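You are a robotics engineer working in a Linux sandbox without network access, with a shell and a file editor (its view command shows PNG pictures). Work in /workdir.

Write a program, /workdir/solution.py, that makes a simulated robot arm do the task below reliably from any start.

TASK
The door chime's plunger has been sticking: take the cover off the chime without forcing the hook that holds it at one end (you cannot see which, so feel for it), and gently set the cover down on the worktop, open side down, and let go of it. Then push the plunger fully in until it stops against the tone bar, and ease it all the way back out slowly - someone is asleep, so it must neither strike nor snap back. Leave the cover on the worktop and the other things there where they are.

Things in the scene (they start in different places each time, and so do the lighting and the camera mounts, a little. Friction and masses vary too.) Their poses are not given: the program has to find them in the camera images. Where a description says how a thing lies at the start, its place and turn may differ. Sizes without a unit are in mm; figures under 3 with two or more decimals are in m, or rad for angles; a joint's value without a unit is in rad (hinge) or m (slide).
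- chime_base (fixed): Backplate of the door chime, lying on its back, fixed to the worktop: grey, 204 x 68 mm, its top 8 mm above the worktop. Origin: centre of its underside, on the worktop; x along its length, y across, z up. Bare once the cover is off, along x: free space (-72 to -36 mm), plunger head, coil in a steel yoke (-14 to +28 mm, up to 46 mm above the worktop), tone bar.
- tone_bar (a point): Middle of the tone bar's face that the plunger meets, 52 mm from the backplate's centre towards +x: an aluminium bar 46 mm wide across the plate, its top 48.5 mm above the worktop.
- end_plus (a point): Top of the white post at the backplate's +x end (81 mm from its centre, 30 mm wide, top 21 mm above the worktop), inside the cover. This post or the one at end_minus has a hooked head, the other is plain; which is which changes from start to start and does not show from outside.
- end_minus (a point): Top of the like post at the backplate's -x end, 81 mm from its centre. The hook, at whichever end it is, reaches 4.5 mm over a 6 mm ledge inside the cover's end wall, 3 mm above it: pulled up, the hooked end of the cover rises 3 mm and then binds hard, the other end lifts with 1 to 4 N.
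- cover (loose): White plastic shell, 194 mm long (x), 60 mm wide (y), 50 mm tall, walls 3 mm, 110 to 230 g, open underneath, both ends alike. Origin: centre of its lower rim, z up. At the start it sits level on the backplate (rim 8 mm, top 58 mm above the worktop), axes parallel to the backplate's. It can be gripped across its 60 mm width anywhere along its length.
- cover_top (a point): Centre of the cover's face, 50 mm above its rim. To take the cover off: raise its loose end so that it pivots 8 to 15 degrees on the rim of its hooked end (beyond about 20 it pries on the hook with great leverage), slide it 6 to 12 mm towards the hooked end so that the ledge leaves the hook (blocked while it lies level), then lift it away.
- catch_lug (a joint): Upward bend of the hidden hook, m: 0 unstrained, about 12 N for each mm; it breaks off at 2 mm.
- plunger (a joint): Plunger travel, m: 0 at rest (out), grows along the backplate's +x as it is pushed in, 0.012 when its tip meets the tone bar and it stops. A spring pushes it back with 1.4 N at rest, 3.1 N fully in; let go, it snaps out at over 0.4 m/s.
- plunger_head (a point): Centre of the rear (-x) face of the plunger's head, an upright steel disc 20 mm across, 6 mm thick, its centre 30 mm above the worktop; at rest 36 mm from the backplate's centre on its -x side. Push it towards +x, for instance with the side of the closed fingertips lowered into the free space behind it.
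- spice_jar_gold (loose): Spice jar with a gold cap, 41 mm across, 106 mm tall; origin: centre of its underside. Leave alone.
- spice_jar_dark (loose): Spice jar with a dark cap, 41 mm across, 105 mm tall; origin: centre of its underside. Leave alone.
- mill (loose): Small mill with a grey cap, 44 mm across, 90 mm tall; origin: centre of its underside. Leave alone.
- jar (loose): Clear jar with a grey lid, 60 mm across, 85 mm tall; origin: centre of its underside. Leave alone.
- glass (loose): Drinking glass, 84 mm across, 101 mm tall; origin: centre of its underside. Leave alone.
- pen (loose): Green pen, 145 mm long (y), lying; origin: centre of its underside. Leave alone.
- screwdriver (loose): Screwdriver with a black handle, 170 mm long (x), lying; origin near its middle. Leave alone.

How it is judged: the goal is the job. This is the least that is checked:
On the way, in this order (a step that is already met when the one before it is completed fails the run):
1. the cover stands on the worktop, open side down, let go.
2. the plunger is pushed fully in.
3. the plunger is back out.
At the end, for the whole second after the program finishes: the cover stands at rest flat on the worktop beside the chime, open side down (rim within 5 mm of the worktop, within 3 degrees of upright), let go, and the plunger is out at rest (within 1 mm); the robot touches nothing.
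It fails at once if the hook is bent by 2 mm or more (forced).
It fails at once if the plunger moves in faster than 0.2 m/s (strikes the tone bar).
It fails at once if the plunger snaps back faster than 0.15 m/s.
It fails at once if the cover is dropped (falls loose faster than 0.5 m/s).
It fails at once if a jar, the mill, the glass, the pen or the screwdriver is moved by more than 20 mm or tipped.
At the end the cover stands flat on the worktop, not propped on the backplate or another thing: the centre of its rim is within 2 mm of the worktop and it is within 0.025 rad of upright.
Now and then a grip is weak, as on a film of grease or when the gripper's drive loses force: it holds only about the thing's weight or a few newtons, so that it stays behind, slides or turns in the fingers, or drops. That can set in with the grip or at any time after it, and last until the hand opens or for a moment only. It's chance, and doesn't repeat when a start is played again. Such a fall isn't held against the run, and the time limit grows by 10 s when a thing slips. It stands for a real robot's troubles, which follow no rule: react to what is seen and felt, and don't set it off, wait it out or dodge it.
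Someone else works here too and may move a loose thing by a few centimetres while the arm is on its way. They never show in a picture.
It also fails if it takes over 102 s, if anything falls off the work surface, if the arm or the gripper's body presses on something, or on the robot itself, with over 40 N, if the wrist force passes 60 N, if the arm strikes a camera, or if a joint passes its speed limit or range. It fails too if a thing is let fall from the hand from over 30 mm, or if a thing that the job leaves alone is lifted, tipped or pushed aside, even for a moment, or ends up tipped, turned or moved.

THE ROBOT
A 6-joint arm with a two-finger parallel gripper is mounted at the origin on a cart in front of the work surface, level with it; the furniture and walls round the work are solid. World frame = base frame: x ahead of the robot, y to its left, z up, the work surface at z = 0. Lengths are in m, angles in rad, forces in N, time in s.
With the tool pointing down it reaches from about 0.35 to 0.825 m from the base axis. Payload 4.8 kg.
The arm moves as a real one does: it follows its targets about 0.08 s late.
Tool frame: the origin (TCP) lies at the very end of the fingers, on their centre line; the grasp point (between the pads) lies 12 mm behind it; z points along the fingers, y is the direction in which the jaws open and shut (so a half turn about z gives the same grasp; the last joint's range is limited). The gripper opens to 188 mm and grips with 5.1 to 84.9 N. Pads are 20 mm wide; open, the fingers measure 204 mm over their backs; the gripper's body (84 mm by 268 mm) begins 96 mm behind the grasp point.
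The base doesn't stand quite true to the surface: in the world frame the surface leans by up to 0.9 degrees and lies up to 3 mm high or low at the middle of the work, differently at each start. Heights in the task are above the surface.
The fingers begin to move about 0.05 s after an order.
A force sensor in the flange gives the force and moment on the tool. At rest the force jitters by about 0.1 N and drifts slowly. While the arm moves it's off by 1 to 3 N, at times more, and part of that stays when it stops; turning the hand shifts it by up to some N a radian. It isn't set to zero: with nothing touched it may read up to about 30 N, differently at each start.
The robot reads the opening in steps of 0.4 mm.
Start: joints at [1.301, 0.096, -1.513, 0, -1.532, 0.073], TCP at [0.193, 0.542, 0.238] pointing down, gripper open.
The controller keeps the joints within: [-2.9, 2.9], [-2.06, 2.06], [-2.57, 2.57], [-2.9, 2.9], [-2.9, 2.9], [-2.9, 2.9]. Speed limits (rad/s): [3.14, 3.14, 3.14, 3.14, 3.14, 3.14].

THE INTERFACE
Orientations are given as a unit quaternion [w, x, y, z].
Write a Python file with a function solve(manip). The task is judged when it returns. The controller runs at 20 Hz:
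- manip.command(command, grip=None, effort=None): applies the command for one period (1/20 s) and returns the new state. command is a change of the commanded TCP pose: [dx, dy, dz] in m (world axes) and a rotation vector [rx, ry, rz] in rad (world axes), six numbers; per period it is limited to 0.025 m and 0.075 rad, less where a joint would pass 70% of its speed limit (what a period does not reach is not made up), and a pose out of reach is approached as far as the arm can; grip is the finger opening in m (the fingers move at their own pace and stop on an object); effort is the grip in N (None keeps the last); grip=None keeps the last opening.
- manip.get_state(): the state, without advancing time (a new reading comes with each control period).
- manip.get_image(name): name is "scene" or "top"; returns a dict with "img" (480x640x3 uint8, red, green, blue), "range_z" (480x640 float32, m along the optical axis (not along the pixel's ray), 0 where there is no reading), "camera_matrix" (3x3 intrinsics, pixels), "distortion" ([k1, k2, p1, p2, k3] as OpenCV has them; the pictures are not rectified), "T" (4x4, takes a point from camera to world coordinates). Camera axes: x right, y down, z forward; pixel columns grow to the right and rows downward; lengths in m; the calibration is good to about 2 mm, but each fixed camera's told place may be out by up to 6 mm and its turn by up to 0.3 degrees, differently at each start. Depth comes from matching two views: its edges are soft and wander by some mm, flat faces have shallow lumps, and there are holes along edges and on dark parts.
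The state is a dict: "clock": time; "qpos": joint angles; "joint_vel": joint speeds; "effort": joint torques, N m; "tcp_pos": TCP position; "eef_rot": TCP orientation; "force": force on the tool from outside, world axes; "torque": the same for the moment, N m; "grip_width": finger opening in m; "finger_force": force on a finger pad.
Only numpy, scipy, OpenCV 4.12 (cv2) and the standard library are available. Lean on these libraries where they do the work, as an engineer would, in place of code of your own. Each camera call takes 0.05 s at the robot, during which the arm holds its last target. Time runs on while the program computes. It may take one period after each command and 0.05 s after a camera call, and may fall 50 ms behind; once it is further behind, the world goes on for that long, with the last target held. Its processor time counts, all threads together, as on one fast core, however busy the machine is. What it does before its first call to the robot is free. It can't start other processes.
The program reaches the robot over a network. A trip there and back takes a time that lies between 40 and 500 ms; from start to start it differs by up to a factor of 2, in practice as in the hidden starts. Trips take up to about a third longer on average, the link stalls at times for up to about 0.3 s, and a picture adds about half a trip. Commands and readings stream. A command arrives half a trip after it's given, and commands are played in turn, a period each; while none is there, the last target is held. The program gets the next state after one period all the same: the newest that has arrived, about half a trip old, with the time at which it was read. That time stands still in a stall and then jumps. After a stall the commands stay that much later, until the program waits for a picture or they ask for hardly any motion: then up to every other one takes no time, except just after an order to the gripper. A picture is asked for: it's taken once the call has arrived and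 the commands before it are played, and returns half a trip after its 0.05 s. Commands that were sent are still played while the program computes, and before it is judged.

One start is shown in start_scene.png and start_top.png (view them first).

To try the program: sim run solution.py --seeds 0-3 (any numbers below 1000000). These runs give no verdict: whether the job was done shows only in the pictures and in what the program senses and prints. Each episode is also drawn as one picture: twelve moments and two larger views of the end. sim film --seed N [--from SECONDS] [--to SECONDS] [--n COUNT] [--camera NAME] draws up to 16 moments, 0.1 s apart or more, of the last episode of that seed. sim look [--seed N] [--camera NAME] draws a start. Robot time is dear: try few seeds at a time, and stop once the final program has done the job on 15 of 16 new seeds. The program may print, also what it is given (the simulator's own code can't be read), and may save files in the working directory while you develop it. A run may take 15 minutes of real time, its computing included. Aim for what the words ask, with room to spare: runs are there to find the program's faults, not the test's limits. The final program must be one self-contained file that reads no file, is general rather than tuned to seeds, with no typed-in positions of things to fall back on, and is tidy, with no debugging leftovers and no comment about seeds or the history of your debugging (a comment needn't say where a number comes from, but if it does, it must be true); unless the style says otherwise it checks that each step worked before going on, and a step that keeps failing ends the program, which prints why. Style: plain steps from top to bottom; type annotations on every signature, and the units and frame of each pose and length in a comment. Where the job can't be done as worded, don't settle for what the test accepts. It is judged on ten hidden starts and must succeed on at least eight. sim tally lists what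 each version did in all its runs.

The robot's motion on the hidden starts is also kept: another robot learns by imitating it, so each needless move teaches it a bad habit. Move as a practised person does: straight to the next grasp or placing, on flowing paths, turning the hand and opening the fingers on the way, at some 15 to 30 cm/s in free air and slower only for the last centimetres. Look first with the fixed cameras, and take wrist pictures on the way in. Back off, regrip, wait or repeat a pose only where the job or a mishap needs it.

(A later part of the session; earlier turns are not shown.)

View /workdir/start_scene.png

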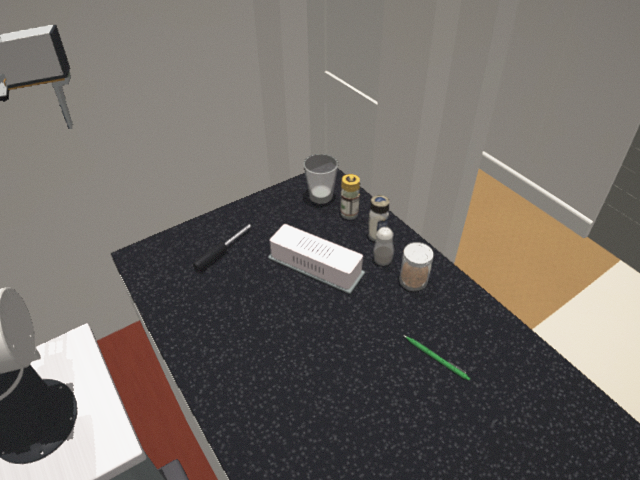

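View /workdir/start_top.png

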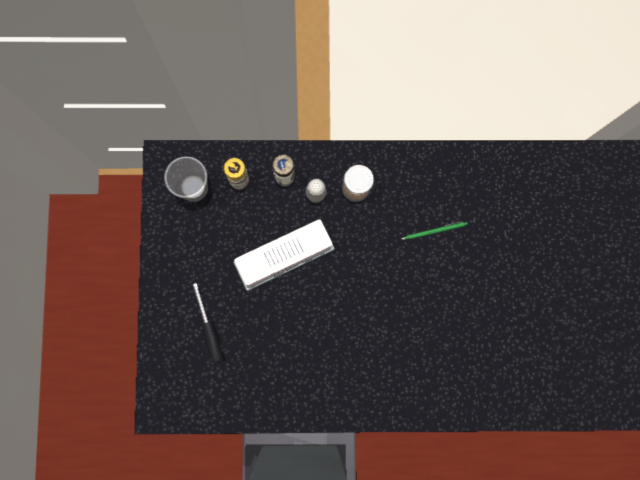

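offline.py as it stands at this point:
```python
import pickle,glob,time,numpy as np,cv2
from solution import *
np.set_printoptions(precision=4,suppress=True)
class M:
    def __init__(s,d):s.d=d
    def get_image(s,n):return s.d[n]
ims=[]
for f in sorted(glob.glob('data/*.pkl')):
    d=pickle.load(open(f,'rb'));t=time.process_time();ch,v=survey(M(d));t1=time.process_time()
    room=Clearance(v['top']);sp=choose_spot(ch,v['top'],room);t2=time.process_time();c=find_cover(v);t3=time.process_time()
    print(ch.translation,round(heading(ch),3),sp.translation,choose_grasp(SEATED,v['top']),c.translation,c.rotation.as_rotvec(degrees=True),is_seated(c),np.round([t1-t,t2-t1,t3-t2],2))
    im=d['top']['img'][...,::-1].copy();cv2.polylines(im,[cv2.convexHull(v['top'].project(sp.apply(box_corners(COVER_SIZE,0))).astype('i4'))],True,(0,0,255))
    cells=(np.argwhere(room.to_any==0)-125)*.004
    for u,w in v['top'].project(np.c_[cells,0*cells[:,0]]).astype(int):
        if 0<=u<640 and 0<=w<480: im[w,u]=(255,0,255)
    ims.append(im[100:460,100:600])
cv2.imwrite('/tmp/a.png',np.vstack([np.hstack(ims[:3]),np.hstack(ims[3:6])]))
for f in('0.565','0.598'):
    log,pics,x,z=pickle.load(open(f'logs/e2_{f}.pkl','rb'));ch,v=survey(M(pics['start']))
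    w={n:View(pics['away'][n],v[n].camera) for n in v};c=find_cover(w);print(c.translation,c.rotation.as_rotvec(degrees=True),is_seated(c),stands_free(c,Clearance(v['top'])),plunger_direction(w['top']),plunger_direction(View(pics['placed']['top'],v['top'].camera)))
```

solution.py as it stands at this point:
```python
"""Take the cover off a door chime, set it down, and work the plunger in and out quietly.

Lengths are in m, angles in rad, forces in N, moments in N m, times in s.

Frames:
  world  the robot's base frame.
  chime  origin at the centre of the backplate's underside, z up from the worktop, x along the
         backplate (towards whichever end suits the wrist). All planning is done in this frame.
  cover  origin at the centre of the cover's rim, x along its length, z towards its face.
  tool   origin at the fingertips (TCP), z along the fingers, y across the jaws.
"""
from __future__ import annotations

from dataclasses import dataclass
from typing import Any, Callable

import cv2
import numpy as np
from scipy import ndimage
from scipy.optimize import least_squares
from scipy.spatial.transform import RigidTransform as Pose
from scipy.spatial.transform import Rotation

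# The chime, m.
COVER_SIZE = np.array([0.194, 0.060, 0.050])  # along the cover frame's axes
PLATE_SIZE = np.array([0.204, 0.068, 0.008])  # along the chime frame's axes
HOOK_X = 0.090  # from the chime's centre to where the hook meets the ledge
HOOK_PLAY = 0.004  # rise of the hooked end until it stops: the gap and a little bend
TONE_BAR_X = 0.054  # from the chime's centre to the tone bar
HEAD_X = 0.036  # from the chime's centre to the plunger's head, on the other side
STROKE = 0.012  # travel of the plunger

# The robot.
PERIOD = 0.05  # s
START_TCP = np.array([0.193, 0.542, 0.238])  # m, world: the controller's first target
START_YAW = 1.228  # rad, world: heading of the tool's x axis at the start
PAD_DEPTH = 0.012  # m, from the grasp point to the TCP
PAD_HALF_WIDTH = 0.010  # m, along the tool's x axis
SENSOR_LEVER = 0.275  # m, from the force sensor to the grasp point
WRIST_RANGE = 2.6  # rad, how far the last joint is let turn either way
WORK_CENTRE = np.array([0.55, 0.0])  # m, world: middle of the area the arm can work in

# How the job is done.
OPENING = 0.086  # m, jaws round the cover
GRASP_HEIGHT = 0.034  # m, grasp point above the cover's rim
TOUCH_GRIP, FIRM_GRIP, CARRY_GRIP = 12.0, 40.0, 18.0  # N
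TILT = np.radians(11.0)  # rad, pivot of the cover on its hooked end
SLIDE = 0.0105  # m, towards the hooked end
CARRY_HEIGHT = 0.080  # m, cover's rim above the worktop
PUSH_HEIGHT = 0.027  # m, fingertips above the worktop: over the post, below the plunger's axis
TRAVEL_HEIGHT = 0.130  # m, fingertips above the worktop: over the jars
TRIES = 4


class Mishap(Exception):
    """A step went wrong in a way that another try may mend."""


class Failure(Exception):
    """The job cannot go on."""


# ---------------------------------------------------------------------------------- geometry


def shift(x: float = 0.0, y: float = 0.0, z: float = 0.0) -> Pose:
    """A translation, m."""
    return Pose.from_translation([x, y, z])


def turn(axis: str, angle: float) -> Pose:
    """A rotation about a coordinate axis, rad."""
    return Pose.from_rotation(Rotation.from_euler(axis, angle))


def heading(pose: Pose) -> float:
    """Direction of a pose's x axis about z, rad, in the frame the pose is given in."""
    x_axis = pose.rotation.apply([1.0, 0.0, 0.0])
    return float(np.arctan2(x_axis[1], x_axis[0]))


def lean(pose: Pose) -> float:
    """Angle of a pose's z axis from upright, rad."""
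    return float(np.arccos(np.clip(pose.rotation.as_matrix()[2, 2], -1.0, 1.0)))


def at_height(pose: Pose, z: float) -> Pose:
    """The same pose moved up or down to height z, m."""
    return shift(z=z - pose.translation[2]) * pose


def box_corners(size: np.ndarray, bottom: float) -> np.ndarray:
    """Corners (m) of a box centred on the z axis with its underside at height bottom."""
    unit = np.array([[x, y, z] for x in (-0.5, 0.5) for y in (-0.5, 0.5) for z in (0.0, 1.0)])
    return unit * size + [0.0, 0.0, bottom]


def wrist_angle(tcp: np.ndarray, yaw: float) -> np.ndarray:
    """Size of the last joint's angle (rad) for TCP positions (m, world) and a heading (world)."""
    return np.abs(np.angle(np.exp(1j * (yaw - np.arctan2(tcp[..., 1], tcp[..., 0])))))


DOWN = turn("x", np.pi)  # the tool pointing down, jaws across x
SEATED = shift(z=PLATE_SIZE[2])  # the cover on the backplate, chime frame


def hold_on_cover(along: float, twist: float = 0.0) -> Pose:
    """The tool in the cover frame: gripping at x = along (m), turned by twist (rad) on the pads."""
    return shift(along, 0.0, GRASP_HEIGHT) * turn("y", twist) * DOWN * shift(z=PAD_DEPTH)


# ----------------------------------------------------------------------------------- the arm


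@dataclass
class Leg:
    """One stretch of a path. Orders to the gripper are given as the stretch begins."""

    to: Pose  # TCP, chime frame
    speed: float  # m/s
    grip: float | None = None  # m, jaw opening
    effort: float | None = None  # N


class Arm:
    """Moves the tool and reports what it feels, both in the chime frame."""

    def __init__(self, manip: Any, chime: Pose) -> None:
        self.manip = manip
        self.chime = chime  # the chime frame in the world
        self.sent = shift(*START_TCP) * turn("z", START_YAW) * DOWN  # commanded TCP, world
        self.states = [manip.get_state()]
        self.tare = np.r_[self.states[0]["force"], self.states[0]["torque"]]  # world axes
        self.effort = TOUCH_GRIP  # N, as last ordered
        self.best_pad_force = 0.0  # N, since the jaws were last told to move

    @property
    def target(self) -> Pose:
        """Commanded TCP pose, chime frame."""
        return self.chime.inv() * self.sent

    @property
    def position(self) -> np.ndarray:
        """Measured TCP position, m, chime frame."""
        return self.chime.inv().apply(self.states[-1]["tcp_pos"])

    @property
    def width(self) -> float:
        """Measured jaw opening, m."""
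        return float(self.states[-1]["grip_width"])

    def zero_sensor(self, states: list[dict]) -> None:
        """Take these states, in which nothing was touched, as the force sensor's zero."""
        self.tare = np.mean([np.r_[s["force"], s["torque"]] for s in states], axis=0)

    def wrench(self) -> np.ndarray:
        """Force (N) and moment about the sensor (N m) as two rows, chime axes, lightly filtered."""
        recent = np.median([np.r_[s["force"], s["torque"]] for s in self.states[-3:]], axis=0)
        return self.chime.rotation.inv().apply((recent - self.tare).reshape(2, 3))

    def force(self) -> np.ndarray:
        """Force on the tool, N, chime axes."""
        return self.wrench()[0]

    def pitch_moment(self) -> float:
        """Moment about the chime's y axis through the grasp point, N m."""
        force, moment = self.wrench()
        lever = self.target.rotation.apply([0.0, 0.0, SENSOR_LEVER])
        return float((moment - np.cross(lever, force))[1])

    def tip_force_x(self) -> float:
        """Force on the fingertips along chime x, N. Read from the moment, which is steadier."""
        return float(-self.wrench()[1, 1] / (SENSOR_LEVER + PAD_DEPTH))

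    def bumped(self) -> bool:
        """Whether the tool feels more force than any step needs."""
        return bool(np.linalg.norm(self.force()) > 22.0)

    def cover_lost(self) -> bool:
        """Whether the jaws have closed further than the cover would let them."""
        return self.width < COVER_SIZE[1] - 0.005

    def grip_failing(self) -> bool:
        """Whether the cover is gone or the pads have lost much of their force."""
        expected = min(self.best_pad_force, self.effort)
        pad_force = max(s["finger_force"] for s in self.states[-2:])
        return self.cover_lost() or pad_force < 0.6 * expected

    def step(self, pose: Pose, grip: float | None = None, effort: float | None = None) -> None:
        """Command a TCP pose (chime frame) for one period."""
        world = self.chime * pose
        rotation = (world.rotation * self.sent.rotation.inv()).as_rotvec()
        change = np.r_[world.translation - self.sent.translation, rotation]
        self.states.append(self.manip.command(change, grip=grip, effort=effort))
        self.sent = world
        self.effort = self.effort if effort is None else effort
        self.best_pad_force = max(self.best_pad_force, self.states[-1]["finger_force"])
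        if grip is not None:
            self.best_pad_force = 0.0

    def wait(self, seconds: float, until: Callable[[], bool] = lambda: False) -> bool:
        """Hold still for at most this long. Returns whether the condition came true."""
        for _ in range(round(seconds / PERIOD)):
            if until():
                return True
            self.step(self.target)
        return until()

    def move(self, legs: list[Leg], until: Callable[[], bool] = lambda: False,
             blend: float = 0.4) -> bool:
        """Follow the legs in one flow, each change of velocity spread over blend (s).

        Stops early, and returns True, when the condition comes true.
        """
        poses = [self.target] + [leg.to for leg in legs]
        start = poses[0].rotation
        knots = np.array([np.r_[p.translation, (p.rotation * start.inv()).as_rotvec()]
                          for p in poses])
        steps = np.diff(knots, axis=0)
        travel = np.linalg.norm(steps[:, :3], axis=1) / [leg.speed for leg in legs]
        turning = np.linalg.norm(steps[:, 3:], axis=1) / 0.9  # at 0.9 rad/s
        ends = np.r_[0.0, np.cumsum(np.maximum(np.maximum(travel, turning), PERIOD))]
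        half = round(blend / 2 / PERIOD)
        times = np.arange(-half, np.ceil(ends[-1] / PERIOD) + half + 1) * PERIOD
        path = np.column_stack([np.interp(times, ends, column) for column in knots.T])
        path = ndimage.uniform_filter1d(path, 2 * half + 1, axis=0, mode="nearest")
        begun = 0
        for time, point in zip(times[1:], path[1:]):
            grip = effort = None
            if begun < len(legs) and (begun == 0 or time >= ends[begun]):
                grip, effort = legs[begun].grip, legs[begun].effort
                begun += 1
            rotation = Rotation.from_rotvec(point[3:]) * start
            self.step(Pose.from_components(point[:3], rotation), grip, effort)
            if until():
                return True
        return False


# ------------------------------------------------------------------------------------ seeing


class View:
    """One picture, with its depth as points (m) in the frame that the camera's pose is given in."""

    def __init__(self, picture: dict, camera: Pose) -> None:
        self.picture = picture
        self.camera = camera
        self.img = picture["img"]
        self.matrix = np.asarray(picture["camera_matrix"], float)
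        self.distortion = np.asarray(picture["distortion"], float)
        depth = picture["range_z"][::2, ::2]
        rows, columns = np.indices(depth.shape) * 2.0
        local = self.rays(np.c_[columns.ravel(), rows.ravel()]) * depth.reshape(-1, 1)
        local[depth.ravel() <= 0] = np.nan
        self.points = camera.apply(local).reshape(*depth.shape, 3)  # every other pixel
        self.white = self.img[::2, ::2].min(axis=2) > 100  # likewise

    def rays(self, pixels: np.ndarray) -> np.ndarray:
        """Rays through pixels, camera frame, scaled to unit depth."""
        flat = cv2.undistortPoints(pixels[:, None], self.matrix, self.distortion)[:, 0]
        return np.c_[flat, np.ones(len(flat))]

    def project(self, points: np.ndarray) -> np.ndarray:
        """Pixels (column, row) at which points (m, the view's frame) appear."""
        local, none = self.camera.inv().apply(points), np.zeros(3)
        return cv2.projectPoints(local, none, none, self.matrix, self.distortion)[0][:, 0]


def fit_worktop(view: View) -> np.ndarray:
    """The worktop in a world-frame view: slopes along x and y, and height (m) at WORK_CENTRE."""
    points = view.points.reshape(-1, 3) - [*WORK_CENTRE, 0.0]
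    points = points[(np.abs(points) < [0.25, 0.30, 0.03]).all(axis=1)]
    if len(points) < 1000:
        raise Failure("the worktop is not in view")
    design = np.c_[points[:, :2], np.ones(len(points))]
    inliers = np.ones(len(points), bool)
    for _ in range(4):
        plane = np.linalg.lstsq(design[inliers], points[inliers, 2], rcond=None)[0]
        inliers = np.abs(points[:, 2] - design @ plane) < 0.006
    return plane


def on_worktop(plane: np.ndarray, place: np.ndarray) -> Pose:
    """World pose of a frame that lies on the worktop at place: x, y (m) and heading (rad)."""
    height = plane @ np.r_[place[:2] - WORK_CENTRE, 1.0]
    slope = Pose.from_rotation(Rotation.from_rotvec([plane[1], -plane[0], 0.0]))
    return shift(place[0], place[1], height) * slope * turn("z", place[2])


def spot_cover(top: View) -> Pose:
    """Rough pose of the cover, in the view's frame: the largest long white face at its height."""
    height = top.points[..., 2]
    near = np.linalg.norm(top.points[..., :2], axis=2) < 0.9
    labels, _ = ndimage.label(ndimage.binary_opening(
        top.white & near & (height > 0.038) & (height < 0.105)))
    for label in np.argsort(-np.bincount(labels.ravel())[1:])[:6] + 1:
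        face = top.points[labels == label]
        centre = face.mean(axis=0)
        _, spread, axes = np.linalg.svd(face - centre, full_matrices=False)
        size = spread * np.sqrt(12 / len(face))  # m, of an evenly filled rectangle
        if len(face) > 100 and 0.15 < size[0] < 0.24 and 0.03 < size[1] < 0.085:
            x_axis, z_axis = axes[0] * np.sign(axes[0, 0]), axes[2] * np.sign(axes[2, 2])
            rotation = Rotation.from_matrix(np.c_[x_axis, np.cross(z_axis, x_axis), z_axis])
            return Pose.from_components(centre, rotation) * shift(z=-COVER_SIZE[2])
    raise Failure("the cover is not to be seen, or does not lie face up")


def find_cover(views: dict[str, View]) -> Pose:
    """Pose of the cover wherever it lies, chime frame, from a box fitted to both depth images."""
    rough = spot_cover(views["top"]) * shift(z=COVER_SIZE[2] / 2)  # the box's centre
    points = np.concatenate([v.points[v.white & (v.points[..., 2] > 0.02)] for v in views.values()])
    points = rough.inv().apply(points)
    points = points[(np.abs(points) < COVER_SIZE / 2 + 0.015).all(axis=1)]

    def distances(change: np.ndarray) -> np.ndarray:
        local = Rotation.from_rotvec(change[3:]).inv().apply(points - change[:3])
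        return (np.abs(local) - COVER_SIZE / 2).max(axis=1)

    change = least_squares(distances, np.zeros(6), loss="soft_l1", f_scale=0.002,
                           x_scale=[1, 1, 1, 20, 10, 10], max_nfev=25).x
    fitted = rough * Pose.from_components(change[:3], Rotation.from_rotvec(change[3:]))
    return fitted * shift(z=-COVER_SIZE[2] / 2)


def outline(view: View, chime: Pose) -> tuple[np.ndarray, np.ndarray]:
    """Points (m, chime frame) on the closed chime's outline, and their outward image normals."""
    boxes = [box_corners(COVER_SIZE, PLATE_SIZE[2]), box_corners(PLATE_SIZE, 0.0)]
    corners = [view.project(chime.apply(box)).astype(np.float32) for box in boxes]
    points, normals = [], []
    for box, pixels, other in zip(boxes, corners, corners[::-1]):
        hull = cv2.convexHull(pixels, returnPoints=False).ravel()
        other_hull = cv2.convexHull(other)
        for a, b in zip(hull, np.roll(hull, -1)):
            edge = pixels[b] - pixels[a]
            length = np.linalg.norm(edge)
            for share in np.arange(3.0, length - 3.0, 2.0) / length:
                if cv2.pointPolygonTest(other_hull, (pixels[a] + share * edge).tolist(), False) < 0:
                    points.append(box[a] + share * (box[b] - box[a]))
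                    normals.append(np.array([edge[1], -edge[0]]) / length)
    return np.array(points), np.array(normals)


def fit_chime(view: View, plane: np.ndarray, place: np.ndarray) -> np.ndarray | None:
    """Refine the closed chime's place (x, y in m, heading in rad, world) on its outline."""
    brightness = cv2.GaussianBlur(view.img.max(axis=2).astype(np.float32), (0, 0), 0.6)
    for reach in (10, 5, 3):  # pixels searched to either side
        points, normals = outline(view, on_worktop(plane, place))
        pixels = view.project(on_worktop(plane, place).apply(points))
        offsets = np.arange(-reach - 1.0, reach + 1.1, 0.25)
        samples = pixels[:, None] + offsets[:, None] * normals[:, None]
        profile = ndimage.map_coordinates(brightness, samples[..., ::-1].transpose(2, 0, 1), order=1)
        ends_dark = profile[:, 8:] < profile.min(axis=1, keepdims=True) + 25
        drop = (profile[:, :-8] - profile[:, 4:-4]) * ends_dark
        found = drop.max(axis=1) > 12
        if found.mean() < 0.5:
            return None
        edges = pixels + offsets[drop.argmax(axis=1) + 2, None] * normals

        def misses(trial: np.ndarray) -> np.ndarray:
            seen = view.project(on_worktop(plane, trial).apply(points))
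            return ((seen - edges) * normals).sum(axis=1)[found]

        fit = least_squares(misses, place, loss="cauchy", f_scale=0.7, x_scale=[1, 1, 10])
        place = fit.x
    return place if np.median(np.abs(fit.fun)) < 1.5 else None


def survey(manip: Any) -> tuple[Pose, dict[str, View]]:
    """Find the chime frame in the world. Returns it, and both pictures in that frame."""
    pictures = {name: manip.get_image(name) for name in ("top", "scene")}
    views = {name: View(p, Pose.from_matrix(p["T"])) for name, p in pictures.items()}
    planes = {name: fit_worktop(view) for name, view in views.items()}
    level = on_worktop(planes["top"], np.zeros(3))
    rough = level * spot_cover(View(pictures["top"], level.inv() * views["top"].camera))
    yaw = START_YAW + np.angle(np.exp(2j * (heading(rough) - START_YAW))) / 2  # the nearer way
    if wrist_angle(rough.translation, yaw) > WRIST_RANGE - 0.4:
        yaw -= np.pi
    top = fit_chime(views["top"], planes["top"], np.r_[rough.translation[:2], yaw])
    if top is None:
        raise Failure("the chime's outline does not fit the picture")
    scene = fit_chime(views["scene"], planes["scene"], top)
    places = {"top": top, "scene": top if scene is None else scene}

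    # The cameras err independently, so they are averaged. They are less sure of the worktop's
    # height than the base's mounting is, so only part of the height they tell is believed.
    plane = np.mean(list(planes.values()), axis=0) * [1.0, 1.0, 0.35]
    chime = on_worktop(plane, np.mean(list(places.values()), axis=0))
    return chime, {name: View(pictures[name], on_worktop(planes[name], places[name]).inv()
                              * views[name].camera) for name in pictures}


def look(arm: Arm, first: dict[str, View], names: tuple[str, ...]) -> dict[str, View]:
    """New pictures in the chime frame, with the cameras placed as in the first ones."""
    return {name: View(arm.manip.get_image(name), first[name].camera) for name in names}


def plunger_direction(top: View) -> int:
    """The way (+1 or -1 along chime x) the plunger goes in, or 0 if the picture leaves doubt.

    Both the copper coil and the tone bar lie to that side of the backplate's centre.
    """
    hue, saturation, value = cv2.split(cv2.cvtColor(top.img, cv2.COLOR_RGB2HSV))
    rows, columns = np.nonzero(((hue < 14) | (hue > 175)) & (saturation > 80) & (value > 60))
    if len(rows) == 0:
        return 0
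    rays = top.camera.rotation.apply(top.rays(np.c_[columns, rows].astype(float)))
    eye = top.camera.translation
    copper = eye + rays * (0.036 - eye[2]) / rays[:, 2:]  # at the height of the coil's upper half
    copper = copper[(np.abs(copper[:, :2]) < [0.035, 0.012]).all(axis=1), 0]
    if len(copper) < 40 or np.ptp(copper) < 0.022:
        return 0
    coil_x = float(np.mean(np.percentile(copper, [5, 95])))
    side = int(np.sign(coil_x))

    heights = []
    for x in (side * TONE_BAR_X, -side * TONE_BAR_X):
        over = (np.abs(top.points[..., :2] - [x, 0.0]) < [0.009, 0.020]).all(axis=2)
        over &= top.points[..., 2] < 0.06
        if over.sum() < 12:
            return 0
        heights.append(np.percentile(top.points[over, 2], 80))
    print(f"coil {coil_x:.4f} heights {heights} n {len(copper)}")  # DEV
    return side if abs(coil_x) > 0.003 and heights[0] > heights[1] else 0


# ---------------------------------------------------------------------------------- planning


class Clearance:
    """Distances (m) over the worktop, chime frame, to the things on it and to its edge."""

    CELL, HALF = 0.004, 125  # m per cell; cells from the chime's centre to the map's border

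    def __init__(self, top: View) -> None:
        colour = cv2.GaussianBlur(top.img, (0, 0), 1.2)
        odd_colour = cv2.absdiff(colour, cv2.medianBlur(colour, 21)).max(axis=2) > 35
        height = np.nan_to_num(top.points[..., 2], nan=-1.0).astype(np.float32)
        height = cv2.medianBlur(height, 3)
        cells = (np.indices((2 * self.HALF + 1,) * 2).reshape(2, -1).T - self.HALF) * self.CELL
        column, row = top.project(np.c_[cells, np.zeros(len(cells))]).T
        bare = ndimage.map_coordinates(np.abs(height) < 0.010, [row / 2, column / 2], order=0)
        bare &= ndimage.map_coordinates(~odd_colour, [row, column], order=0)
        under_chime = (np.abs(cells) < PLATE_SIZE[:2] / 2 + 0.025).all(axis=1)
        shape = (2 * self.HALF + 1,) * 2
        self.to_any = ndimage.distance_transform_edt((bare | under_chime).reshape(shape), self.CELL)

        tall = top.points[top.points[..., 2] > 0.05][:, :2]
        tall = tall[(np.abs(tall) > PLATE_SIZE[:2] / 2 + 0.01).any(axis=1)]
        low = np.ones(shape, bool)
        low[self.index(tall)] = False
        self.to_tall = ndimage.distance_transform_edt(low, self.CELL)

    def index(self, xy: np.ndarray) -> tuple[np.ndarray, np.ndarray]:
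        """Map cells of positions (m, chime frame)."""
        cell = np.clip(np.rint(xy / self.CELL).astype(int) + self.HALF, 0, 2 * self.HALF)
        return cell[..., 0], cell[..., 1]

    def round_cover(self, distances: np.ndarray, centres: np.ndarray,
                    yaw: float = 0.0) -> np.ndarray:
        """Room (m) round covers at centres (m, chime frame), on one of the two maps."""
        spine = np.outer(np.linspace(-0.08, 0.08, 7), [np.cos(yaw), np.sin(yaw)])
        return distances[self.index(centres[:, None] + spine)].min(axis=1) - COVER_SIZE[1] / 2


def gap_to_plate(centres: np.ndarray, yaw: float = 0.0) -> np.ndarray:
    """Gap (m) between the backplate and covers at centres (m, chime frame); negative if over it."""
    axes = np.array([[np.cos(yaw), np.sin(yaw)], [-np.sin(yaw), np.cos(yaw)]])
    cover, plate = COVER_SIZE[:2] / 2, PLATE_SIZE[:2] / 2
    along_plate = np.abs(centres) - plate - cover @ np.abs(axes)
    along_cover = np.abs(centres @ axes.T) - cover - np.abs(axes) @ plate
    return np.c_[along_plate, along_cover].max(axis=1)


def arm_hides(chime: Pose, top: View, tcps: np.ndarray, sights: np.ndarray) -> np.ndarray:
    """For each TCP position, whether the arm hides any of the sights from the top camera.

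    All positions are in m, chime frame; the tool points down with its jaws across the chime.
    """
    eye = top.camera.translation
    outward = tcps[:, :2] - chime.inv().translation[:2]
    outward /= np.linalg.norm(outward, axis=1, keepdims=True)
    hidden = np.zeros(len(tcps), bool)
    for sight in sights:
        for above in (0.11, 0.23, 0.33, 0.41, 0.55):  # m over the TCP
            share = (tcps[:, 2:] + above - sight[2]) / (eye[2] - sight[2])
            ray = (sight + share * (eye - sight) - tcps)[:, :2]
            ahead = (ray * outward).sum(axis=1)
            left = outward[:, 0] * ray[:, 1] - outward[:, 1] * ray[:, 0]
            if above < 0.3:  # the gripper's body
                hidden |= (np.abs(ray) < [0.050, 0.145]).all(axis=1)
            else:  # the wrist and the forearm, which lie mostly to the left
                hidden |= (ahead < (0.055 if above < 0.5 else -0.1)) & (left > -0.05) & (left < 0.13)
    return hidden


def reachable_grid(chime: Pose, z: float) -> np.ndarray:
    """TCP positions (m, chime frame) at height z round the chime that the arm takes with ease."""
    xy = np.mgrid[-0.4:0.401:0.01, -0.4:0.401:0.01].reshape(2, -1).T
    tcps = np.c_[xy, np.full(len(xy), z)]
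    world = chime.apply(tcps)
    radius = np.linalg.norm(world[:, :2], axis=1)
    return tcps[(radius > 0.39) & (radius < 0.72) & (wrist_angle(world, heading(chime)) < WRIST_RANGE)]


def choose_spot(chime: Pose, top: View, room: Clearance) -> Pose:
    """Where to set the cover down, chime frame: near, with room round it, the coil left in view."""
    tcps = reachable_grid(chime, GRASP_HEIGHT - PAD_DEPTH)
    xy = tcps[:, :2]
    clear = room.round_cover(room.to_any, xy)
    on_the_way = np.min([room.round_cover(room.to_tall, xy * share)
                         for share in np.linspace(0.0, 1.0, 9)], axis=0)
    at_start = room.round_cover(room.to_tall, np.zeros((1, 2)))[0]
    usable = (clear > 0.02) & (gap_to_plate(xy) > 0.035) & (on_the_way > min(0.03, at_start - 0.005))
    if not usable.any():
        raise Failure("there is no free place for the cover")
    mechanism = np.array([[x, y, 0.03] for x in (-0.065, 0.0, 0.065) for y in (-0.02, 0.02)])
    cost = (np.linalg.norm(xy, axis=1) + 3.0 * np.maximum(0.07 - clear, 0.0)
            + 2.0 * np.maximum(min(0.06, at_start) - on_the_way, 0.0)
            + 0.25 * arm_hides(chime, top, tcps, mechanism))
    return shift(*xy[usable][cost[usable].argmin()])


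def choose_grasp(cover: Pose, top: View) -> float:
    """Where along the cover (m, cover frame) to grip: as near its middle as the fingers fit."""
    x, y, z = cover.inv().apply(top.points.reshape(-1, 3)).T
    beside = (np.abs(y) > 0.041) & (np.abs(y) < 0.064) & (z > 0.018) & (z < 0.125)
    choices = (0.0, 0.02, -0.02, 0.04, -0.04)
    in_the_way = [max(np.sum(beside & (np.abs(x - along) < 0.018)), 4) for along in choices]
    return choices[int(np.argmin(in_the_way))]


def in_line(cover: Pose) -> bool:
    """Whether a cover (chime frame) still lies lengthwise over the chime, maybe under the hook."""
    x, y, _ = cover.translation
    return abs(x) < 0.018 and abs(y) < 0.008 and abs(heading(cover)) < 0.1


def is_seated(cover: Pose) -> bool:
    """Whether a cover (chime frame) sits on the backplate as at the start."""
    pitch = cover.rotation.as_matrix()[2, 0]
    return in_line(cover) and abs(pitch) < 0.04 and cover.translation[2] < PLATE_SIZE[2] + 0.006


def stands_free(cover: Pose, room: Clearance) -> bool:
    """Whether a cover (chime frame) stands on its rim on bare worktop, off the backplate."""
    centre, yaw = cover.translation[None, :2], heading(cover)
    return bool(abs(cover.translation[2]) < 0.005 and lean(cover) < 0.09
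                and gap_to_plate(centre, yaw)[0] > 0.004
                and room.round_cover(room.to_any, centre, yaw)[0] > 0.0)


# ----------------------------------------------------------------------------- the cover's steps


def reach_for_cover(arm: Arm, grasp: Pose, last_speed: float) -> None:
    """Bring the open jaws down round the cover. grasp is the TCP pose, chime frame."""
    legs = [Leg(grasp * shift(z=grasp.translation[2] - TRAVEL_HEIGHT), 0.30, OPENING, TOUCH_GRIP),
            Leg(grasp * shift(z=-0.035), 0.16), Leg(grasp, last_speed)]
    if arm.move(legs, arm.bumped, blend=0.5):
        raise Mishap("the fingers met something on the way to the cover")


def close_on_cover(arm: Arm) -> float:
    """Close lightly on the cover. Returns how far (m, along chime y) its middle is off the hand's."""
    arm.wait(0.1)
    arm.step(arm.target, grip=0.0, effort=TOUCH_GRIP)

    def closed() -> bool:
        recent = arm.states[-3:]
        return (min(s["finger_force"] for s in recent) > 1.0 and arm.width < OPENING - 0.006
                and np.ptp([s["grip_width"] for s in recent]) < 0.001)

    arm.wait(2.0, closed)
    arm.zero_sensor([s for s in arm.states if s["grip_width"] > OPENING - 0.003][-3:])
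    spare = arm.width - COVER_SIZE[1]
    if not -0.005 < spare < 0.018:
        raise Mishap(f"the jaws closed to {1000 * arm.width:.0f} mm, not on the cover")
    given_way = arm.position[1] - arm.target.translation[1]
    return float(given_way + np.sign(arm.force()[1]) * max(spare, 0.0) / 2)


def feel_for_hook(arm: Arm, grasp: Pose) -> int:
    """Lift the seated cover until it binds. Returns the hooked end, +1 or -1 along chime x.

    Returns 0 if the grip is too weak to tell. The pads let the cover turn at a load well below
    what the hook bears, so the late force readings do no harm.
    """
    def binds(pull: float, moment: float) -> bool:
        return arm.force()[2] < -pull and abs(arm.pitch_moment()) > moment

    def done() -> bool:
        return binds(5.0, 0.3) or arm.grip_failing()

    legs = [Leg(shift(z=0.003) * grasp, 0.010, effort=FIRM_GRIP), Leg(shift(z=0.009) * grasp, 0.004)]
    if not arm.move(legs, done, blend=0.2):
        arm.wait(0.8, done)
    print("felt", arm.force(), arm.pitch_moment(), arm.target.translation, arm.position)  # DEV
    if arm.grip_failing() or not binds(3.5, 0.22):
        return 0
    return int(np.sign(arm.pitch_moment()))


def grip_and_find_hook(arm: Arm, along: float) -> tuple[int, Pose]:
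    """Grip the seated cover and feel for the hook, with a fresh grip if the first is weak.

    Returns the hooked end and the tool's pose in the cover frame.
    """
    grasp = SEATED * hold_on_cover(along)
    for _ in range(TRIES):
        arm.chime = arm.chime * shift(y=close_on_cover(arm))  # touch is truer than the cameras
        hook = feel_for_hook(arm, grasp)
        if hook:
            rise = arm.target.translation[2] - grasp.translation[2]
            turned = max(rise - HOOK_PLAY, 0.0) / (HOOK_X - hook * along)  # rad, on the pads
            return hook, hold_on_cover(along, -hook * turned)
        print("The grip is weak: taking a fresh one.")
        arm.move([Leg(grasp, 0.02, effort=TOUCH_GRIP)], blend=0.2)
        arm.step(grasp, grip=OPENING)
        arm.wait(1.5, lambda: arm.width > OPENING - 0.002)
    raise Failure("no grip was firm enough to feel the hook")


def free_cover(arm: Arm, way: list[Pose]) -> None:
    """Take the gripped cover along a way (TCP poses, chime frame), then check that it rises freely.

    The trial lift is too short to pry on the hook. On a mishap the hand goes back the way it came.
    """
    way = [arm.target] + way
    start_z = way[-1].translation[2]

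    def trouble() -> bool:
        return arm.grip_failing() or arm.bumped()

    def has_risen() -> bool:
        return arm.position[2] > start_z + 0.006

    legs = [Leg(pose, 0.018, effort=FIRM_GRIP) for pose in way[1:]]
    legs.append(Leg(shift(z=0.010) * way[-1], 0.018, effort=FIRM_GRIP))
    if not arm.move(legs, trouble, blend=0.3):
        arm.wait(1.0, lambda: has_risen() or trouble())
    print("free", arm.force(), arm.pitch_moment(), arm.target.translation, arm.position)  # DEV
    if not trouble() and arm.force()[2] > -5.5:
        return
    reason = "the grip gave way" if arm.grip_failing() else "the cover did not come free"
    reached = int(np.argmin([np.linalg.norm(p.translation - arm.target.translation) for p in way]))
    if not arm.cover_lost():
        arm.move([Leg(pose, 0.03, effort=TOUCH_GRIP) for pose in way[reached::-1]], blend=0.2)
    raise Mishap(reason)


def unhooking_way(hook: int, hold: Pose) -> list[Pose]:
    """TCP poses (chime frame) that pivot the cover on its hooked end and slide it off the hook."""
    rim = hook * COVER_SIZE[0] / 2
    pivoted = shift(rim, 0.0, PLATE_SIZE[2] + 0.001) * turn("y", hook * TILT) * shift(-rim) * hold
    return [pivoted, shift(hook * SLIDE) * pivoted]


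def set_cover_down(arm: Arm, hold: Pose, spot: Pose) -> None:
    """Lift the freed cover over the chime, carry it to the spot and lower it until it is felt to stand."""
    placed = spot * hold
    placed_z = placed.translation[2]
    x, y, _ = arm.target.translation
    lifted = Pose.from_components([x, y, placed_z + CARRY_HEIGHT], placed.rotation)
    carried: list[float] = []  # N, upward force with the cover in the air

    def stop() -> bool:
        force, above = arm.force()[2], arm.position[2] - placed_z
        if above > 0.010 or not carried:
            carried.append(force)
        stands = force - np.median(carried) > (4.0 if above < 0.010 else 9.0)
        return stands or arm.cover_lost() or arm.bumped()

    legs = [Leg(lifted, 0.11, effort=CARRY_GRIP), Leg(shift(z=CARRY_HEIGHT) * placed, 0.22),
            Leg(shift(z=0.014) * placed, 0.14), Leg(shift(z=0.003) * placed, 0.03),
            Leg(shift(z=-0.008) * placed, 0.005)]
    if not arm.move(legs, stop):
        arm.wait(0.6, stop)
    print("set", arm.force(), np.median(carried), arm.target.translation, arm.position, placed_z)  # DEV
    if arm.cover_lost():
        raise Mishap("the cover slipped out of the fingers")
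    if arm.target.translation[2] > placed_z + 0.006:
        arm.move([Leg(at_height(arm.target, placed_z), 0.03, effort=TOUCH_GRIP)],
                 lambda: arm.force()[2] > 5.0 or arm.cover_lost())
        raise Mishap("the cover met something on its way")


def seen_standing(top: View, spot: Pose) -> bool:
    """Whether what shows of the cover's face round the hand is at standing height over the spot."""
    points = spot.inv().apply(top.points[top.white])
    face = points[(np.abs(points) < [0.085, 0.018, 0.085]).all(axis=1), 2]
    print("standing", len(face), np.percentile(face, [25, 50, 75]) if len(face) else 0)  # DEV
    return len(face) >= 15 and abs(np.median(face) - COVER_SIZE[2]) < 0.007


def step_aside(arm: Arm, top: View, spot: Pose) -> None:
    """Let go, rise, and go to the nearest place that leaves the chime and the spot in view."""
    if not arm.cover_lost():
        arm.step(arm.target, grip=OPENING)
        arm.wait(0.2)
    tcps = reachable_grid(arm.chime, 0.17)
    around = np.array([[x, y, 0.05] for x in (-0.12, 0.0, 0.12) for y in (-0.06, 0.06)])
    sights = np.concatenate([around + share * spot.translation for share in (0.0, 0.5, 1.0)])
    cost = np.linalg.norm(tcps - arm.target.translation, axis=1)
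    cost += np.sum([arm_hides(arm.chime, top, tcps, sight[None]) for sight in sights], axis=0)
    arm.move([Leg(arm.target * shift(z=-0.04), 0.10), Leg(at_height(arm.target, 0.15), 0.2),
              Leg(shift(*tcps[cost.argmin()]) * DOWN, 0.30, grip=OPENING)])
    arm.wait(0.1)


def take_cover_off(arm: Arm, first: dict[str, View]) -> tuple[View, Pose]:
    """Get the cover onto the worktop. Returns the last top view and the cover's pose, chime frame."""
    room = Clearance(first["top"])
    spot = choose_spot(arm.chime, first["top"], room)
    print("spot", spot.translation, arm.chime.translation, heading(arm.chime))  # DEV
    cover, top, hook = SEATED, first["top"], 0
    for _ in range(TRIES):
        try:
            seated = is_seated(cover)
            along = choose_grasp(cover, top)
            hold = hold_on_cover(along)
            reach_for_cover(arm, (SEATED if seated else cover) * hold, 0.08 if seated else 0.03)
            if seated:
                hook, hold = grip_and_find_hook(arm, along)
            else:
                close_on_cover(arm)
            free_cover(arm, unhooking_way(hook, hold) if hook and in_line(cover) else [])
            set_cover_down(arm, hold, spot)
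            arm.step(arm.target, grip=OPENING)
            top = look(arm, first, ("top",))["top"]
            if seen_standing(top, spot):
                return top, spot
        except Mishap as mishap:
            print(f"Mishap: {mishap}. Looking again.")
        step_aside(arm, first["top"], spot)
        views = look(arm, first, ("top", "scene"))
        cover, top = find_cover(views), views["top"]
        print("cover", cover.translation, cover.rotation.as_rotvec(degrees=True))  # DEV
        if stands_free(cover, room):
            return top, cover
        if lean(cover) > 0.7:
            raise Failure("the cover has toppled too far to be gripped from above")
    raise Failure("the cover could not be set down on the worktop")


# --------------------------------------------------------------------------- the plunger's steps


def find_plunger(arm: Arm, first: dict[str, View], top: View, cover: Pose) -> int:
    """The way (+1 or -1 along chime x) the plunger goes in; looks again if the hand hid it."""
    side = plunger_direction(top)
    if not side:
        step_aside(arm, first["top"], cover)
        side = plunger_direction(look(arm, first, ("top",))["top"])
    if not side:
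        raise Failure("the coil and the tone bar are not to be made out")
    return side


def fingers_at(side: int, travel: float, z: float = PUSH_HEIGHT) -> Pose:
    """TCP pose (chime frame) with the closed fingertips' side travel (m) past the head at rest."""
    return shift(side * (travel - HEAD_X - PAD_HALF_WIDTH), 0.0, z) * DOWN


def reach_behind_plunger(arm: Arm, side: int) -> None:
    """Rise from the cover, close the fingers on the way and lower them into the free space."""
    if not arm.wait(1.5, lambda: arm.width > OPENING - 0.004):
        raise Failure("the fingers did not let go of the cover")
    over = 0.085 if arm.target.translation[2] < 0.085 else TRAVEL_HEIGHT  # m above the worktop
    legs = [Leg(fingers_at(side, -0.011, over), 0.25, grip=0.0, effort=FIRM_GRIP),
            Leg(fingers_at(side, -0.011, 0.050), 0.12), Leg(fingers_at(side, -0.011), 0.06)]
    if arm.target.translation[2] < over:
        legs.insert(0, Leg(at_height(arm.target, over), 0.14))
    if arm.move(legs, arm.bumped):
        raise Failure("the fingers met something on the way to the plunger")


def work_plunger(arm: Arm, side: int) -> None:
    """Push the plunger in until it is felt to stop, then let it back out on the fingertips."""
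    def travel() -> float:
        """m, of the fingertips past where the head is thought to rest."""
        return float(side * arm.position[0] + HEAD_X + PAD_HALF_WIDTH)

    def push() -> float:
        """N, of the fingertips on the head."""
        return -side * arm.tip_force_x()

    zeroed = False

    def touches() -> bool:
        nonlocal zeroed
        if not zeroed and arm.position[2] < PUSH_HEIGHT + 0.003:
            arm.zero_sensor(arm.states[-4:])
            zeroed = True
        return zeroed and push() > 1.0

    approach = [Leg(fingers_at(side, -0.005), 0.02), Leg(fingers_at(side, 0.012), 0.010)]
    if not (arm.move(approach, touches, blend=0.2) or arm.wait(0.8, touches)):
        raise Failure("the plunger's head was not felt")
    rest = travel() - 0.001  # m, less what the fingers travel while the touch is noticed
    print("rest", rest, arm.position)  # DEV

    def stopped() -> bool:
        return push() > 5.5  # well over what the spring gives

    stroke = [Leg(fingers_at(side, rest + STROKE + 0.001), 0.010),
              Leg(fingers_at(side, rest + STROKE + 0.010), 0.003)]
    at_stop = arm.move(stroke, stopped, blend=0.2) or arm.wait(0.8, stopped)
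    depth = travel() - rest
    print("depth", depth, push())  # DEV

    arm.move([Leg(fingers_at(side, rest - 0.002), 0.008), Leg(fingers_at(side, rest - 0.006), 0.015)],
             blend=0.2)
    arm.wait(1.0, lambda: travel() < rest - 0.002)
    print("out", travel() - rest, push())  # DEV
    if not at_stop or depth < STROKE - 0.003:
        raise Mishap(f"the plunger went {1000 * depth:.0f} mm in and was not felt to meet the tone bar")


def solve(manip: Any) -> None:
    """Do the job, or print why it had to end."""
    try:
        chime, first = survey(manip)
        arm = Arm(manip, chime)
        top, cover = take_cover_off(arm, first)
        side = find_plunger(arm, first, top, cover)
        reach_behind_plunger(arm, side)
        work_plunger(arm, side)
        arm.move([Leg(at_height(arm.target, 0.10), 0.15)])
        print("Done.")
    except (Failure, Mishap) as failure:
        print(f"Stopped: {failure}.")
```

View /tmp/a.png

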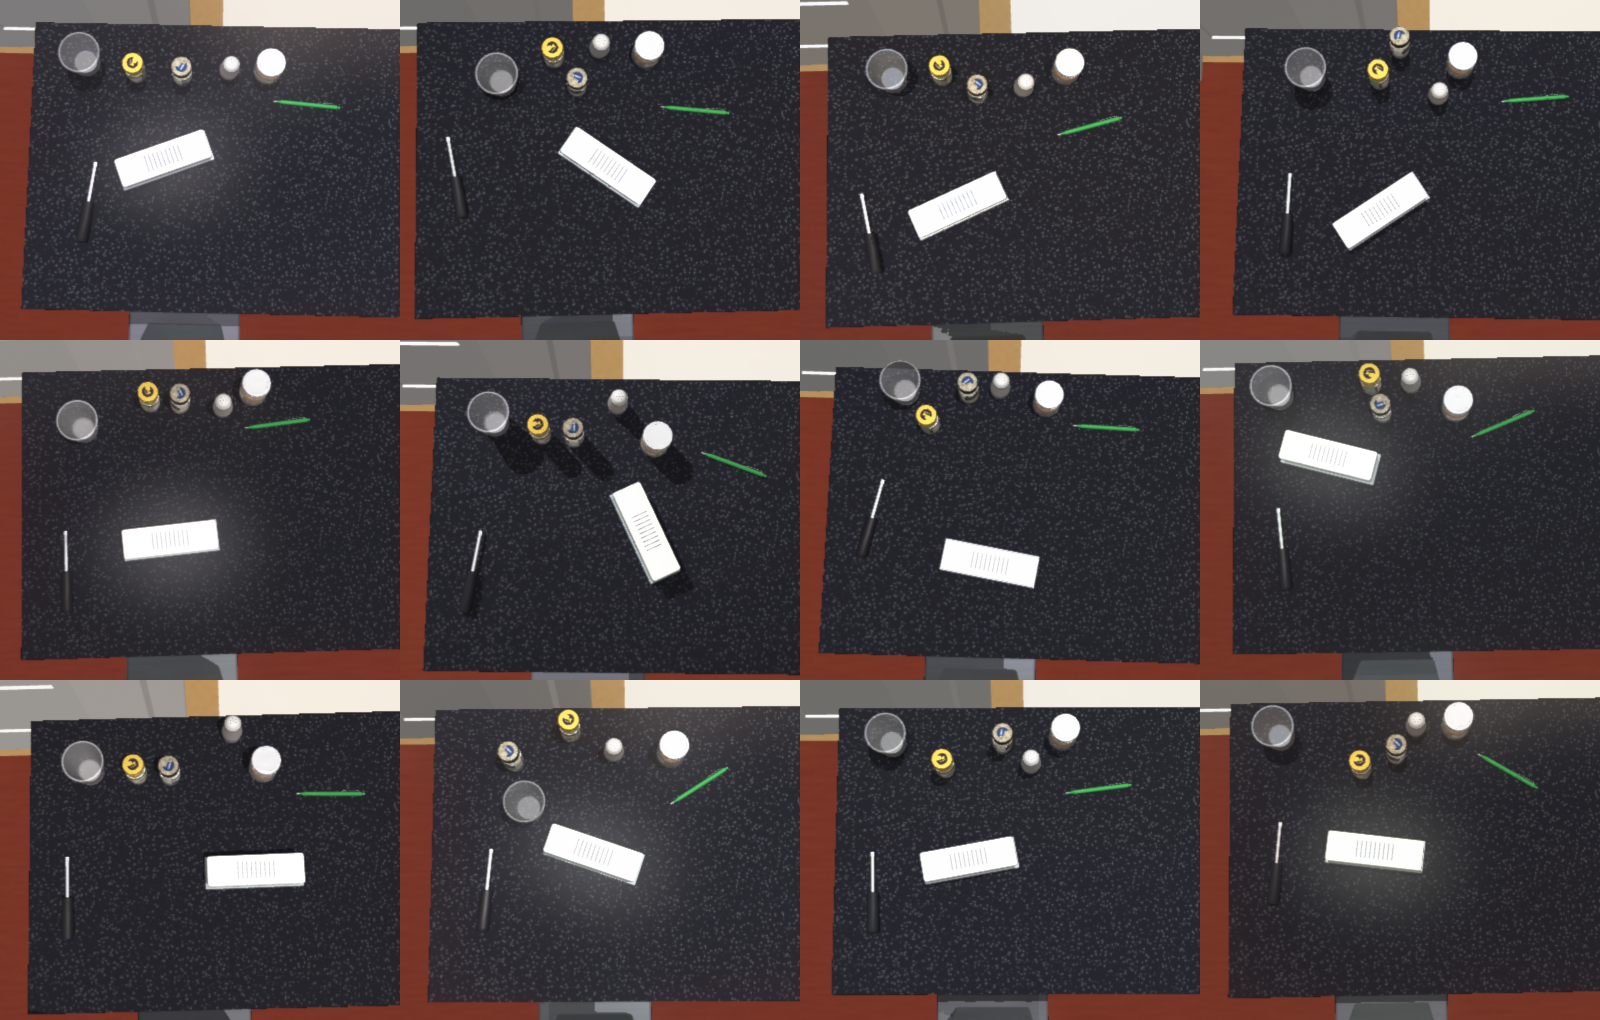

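```bash
cd /workdir; sed -i 's/local, none = self.camera.inv().apply(points), np.zeros(3)/local, none = np.ascontiguousarray(self.camera.inv().apply(points)), np.zeros(3)/' solution.py; python3 offline.py
```

View /tmp/a.png

```text
[0.5979 0.0433 0.0018] 1.134 [-0.13  0.1   0.  ] 0.0 [-0.0028  0.0017  0.0069] [ 4.4499  0.7146 -0.6754] True [0.12 0.05 0.01]
[ 0.5649  0.1179 -0.0003] 1.973 [-0.01  0.19  0.  ] 0.0 [-0.0013  0.0005  0.0069] [ 0.8889  0.5329 -0.1462] True [0.12 0.04 0.01]
[ 0.6284 -0.0047 -0.0004] 1.613 [-0.18  0.1   0.  ] 0.0 [-0.0014 -0.      0.0084] [-0.7724 -0.849   0.3382] True [0.12 0.04 0.01]
[ 0.4823 -0.1361 -0.0027] 1.653 [-0.12  0.11  0.  ] 0.0 [-0.0019  0.0004  0.0073] [2.0897 0.8422 0.9463] True [0.13 0.04 0.01]
[ 0.6085 -0.1211  0.0007] 1.222 [-0.11  0.13  0.  ] 0.0 [-0.0021  0.0008  0.0062] [2.8725 0.3458 0.809 ] True [0.12 0.04 0.01]
[ 0.6226 -0.1499  0.0017] 0.702 [-0.12  0.11  0.  ] 0.0 [-0.0029 -0.0004  0.0058] [0.2579 0.4683 0.0832] True [0.12 0.04 0.01]
coil 0.0070 heights [np.float64(0.02422948232809934), np.float64(0.010423715413626636)] n 163
[-0.0107  0.1147 -0.0009] [ 1.7258  0.3906 -0.3555] False True 1 0
[-0.0036  0.0029  0.0075] [ 5.2474 -0.9179 -0.3815] True False 0 0
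```

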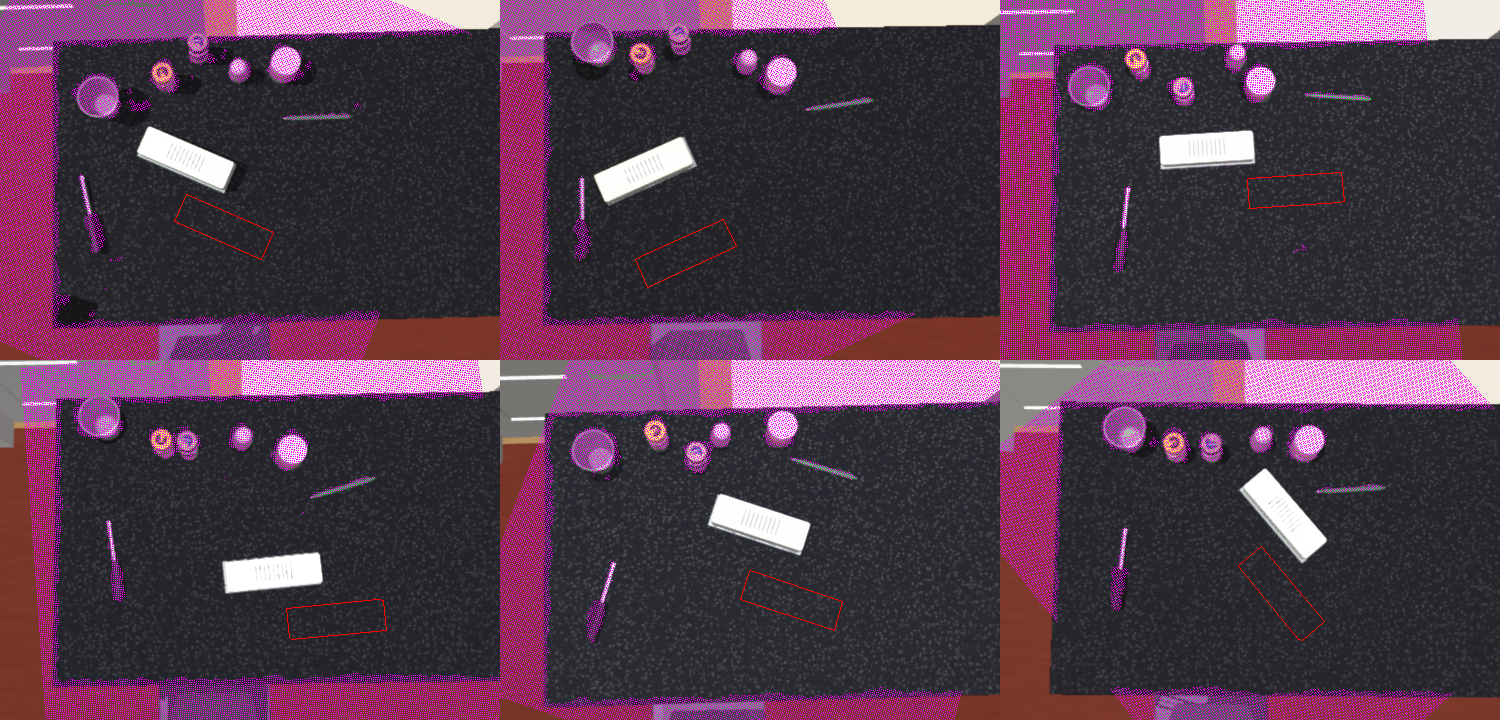

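```bash
cd /workdir; python3 - <<'E'
s=open('solution.py').read()
s=s.replace('''    return fitted * shift(z=-COVER_SIZE[2] / 2)
''','''    roll = fitted.rotation.as_euler("ZYX")[2]
    if abs(roll) < 0.12:  # the depth is too lumpy across the narrow face to tell this from level
        fitted = fitted * turn("x", -roll)
    return fitted * shift(z=-COVER_SIZE[2] / 2)
''')
open('solution.py','w').write(s)
E
cat > run.sh <<'E'
cat solution.py rec.py > dev.py; sim run dev.py --seeds $1
E
cat > dump.py <<'E'
import pickle,sys,numpy as np
from solution import *
np.set_printoptions(precision=1,suppress=True,linewidth=200,floatmode='fixed',sign=' ')
log,pics=pickle.load(open(f'logs/r{sys.argv[1]}.pkl','rb'))
class M:
    def get_image(s,n):return [p for k,_,p in pics if k==n][0]
ch,v=survey(M());Ri=ch.rotation.inv();st=int(sys.argv[2]);t0,t1=map(float,sys.argv[3:5]) if len(sys.argv)>3 else (0,999)
cp=START_TCP.copy()
for i,s in enumerate(log):
    cp=cp+s['c'][:3]
    if i%st or not t0<s['clock']<t1: continue
    e=(Ri*Rotation.from_quat(s['eef_rot'],scalar_first=True)*DOWN.rotation).as_rotvec()
    F=Ri.apply(s['force']-s['tare'][:3]);M_=Ri.apply(s['torque']-s['tare'][3:]);G=M_-np.cross(Rotation.from_rotvec(e).apply([0,0,-.275]),F)
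    print(f"{s['clock']:5.2f} {s['tag'].split('/')[-1 if 'wait' not in s['tag'] else -2][:8]:8s}",ch.inv().apply(cp)*1e3,ch.inv().apply(s['tcp_pos'])*1e3,np.degrees(e),F,f"M {M_[0]:.2f} {M_[1]:.2f} G {G[1]:.2f} {s['grip_width']*1e3:.1f} {s['finger_force']:.0f}")
E
sh run.sh 0-2
```

```text
seed 0: ran (25.11 s, 0.2 s of it while the program computed)
  peaks (forces smoothed over 0.04 s; joint_speed as a share of its limit): {'wrist_N': 14.94, 'joint_speed': 0.27}
  printed:
    spot [-0.12  0.11  0.  ] [ 0.62255288 -0.14988125  0.00169129] 0.702220540741129
    felt [ 2.00455508  0.19068654 -8.46236718] -0.343871331711156 [ 5.55111512e-17 -1.11022302e-16  3.83908002e-02] [-0.00067467  0.00075696  0.03527413]
    free [-0.27090512  0.46742882 -0.7813068 ] 0.18356816644373064 [-1.70571414e-02 -7.77156117e-16  5.90066233e-02] [-0.01808215  0.00148118  0.05534499]
    set [0.47621044 1.10550418 4.48285222] -1.9302893015412625 [-0.12058521  0.11        0.01909275] [-0.12066235  0.1090678   0.02277965] 0.02201427800223773
    standing 69 [0.04682328 0.05045032 0.05316307]
    coil 0.0063 heights [np.float64(0.026365309748992427), np.float64(0.009189511159424991)] n 151
    rest -0.0015667952215720907 [-0.0465668  -0.00065012  0.02742103]
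    depth 0.012197012080790326 5.739692057726527
    out -0.0030093691265925546 -0.0329336525221408
    Done.
    log 40839
seed 1: ran (23.68 s, 0.24 s of it while the program computed)
  peaks (forces smoothed over 0.04 s; joint_speed as a share of its limit): {'wrist_N': 16.32, 'joint_speed': 0.32}
  printed:
    spot [-0.01  0.19  0.  ] [ 5.64859628e-01  1.17894457e-01 -2.62936843e-04] 1.9725363188763831
    felt [-0.49251991  0.14519698 -6.22481017] -0.3092178177213526 [2.77555756e-17 1.11022302e-16 3.75849037e-02] [-0.00018996  0.00129664  0.03469307]
    free [-0.48593954  0.61028487 -3.1509872 ] 0.013826596920532674 [-1.69508584e-02  6.66133815e-16  5.90224340e-02] [-0.01686426  0.00063252  0.05515164]
    set [1.00220444 0.61451876 2.46896261] -1.7700164215507455 [-0.01047786  0.19        0.01997464] [-0.01139707  0.18961038  0.02308972] 0.02200951839643648
    standing 90 [0.04993512 0.0520413  0.05423622]
    coil 0.0070 heights [np.float64(0.02584969587756869), np.float64(0.009164662831954828)] n 163
    rest -0.005937629624589339 [-0.05093763  0.00099924  0.02556827]
    depth 0.012994843711614718 5.691283211858024
    out -0.002091561784531349 0.025318502326699598
    Done.
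    log 81883
seed 2: ran (28.62 s, 0.23 s of it while the program computed)
  peaks (forces smoothed over 0.04 s; joint_speed as a share of its limit): {'wrist_N': 15.48, 'joint_speed': 0.19}
  printed:
    spot [-0.13  0.1   0.  ] [0.59788434 0.04328354 0.00177356] 1.1335338112029432
    felt [ 5.09189548 -2.93130378 -5.7936059 ] -0.02445659152920987 [ 3.33066907e-16 -1.88737914e-15  3.90000000e-02] [-0.00018466  0.00084804  0.03417857]
    The grip is weak: taking a fresh one.
    felt [ 0.46700174 -0.69270405 -5.96157016] -0.33117673628147765 [-5.55111512e-17  1.11022302e-16  3.71727456e-02] [-0.00089609  0.00063528  0.03439432]
    free [ 0.08250409 -0.44303751 -2.53810953] 0.16664611339794017 [-0.01689656  0.          0.05903089] [-0.01759077  0.00134989  0.05635965]
    set [ 1.07313158 -0.22049171  3.41168281] -1.972578444561002 [-0.13042295  0.1         0.01958979] [-0.13082342  0.09918707  0.02327658] 0.02200745575730495
    standing 60 [0.04918868 0.05220194 0.05659617]
    coil 0.0073 heights [np.float64(0.029624953369384022), np.float64(0.008657619847996623)] n 150
    rest -0.004939750704935368 [-0.04993975  0.00066252  0.02719814]
    depth 0.012878718999618788 5.718383441962651
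    out -0.0022271340197969345 0.05233494618392588
    Done.
    log 16326
seed 0 drawn, picture: /workdir/pics/film_13_0.png
seed 1 drawn, picture: /workdir/pics/film_13_1.png
seed 2 drawn, picture: /workdir/pics/film_13_2.png
3 run
```

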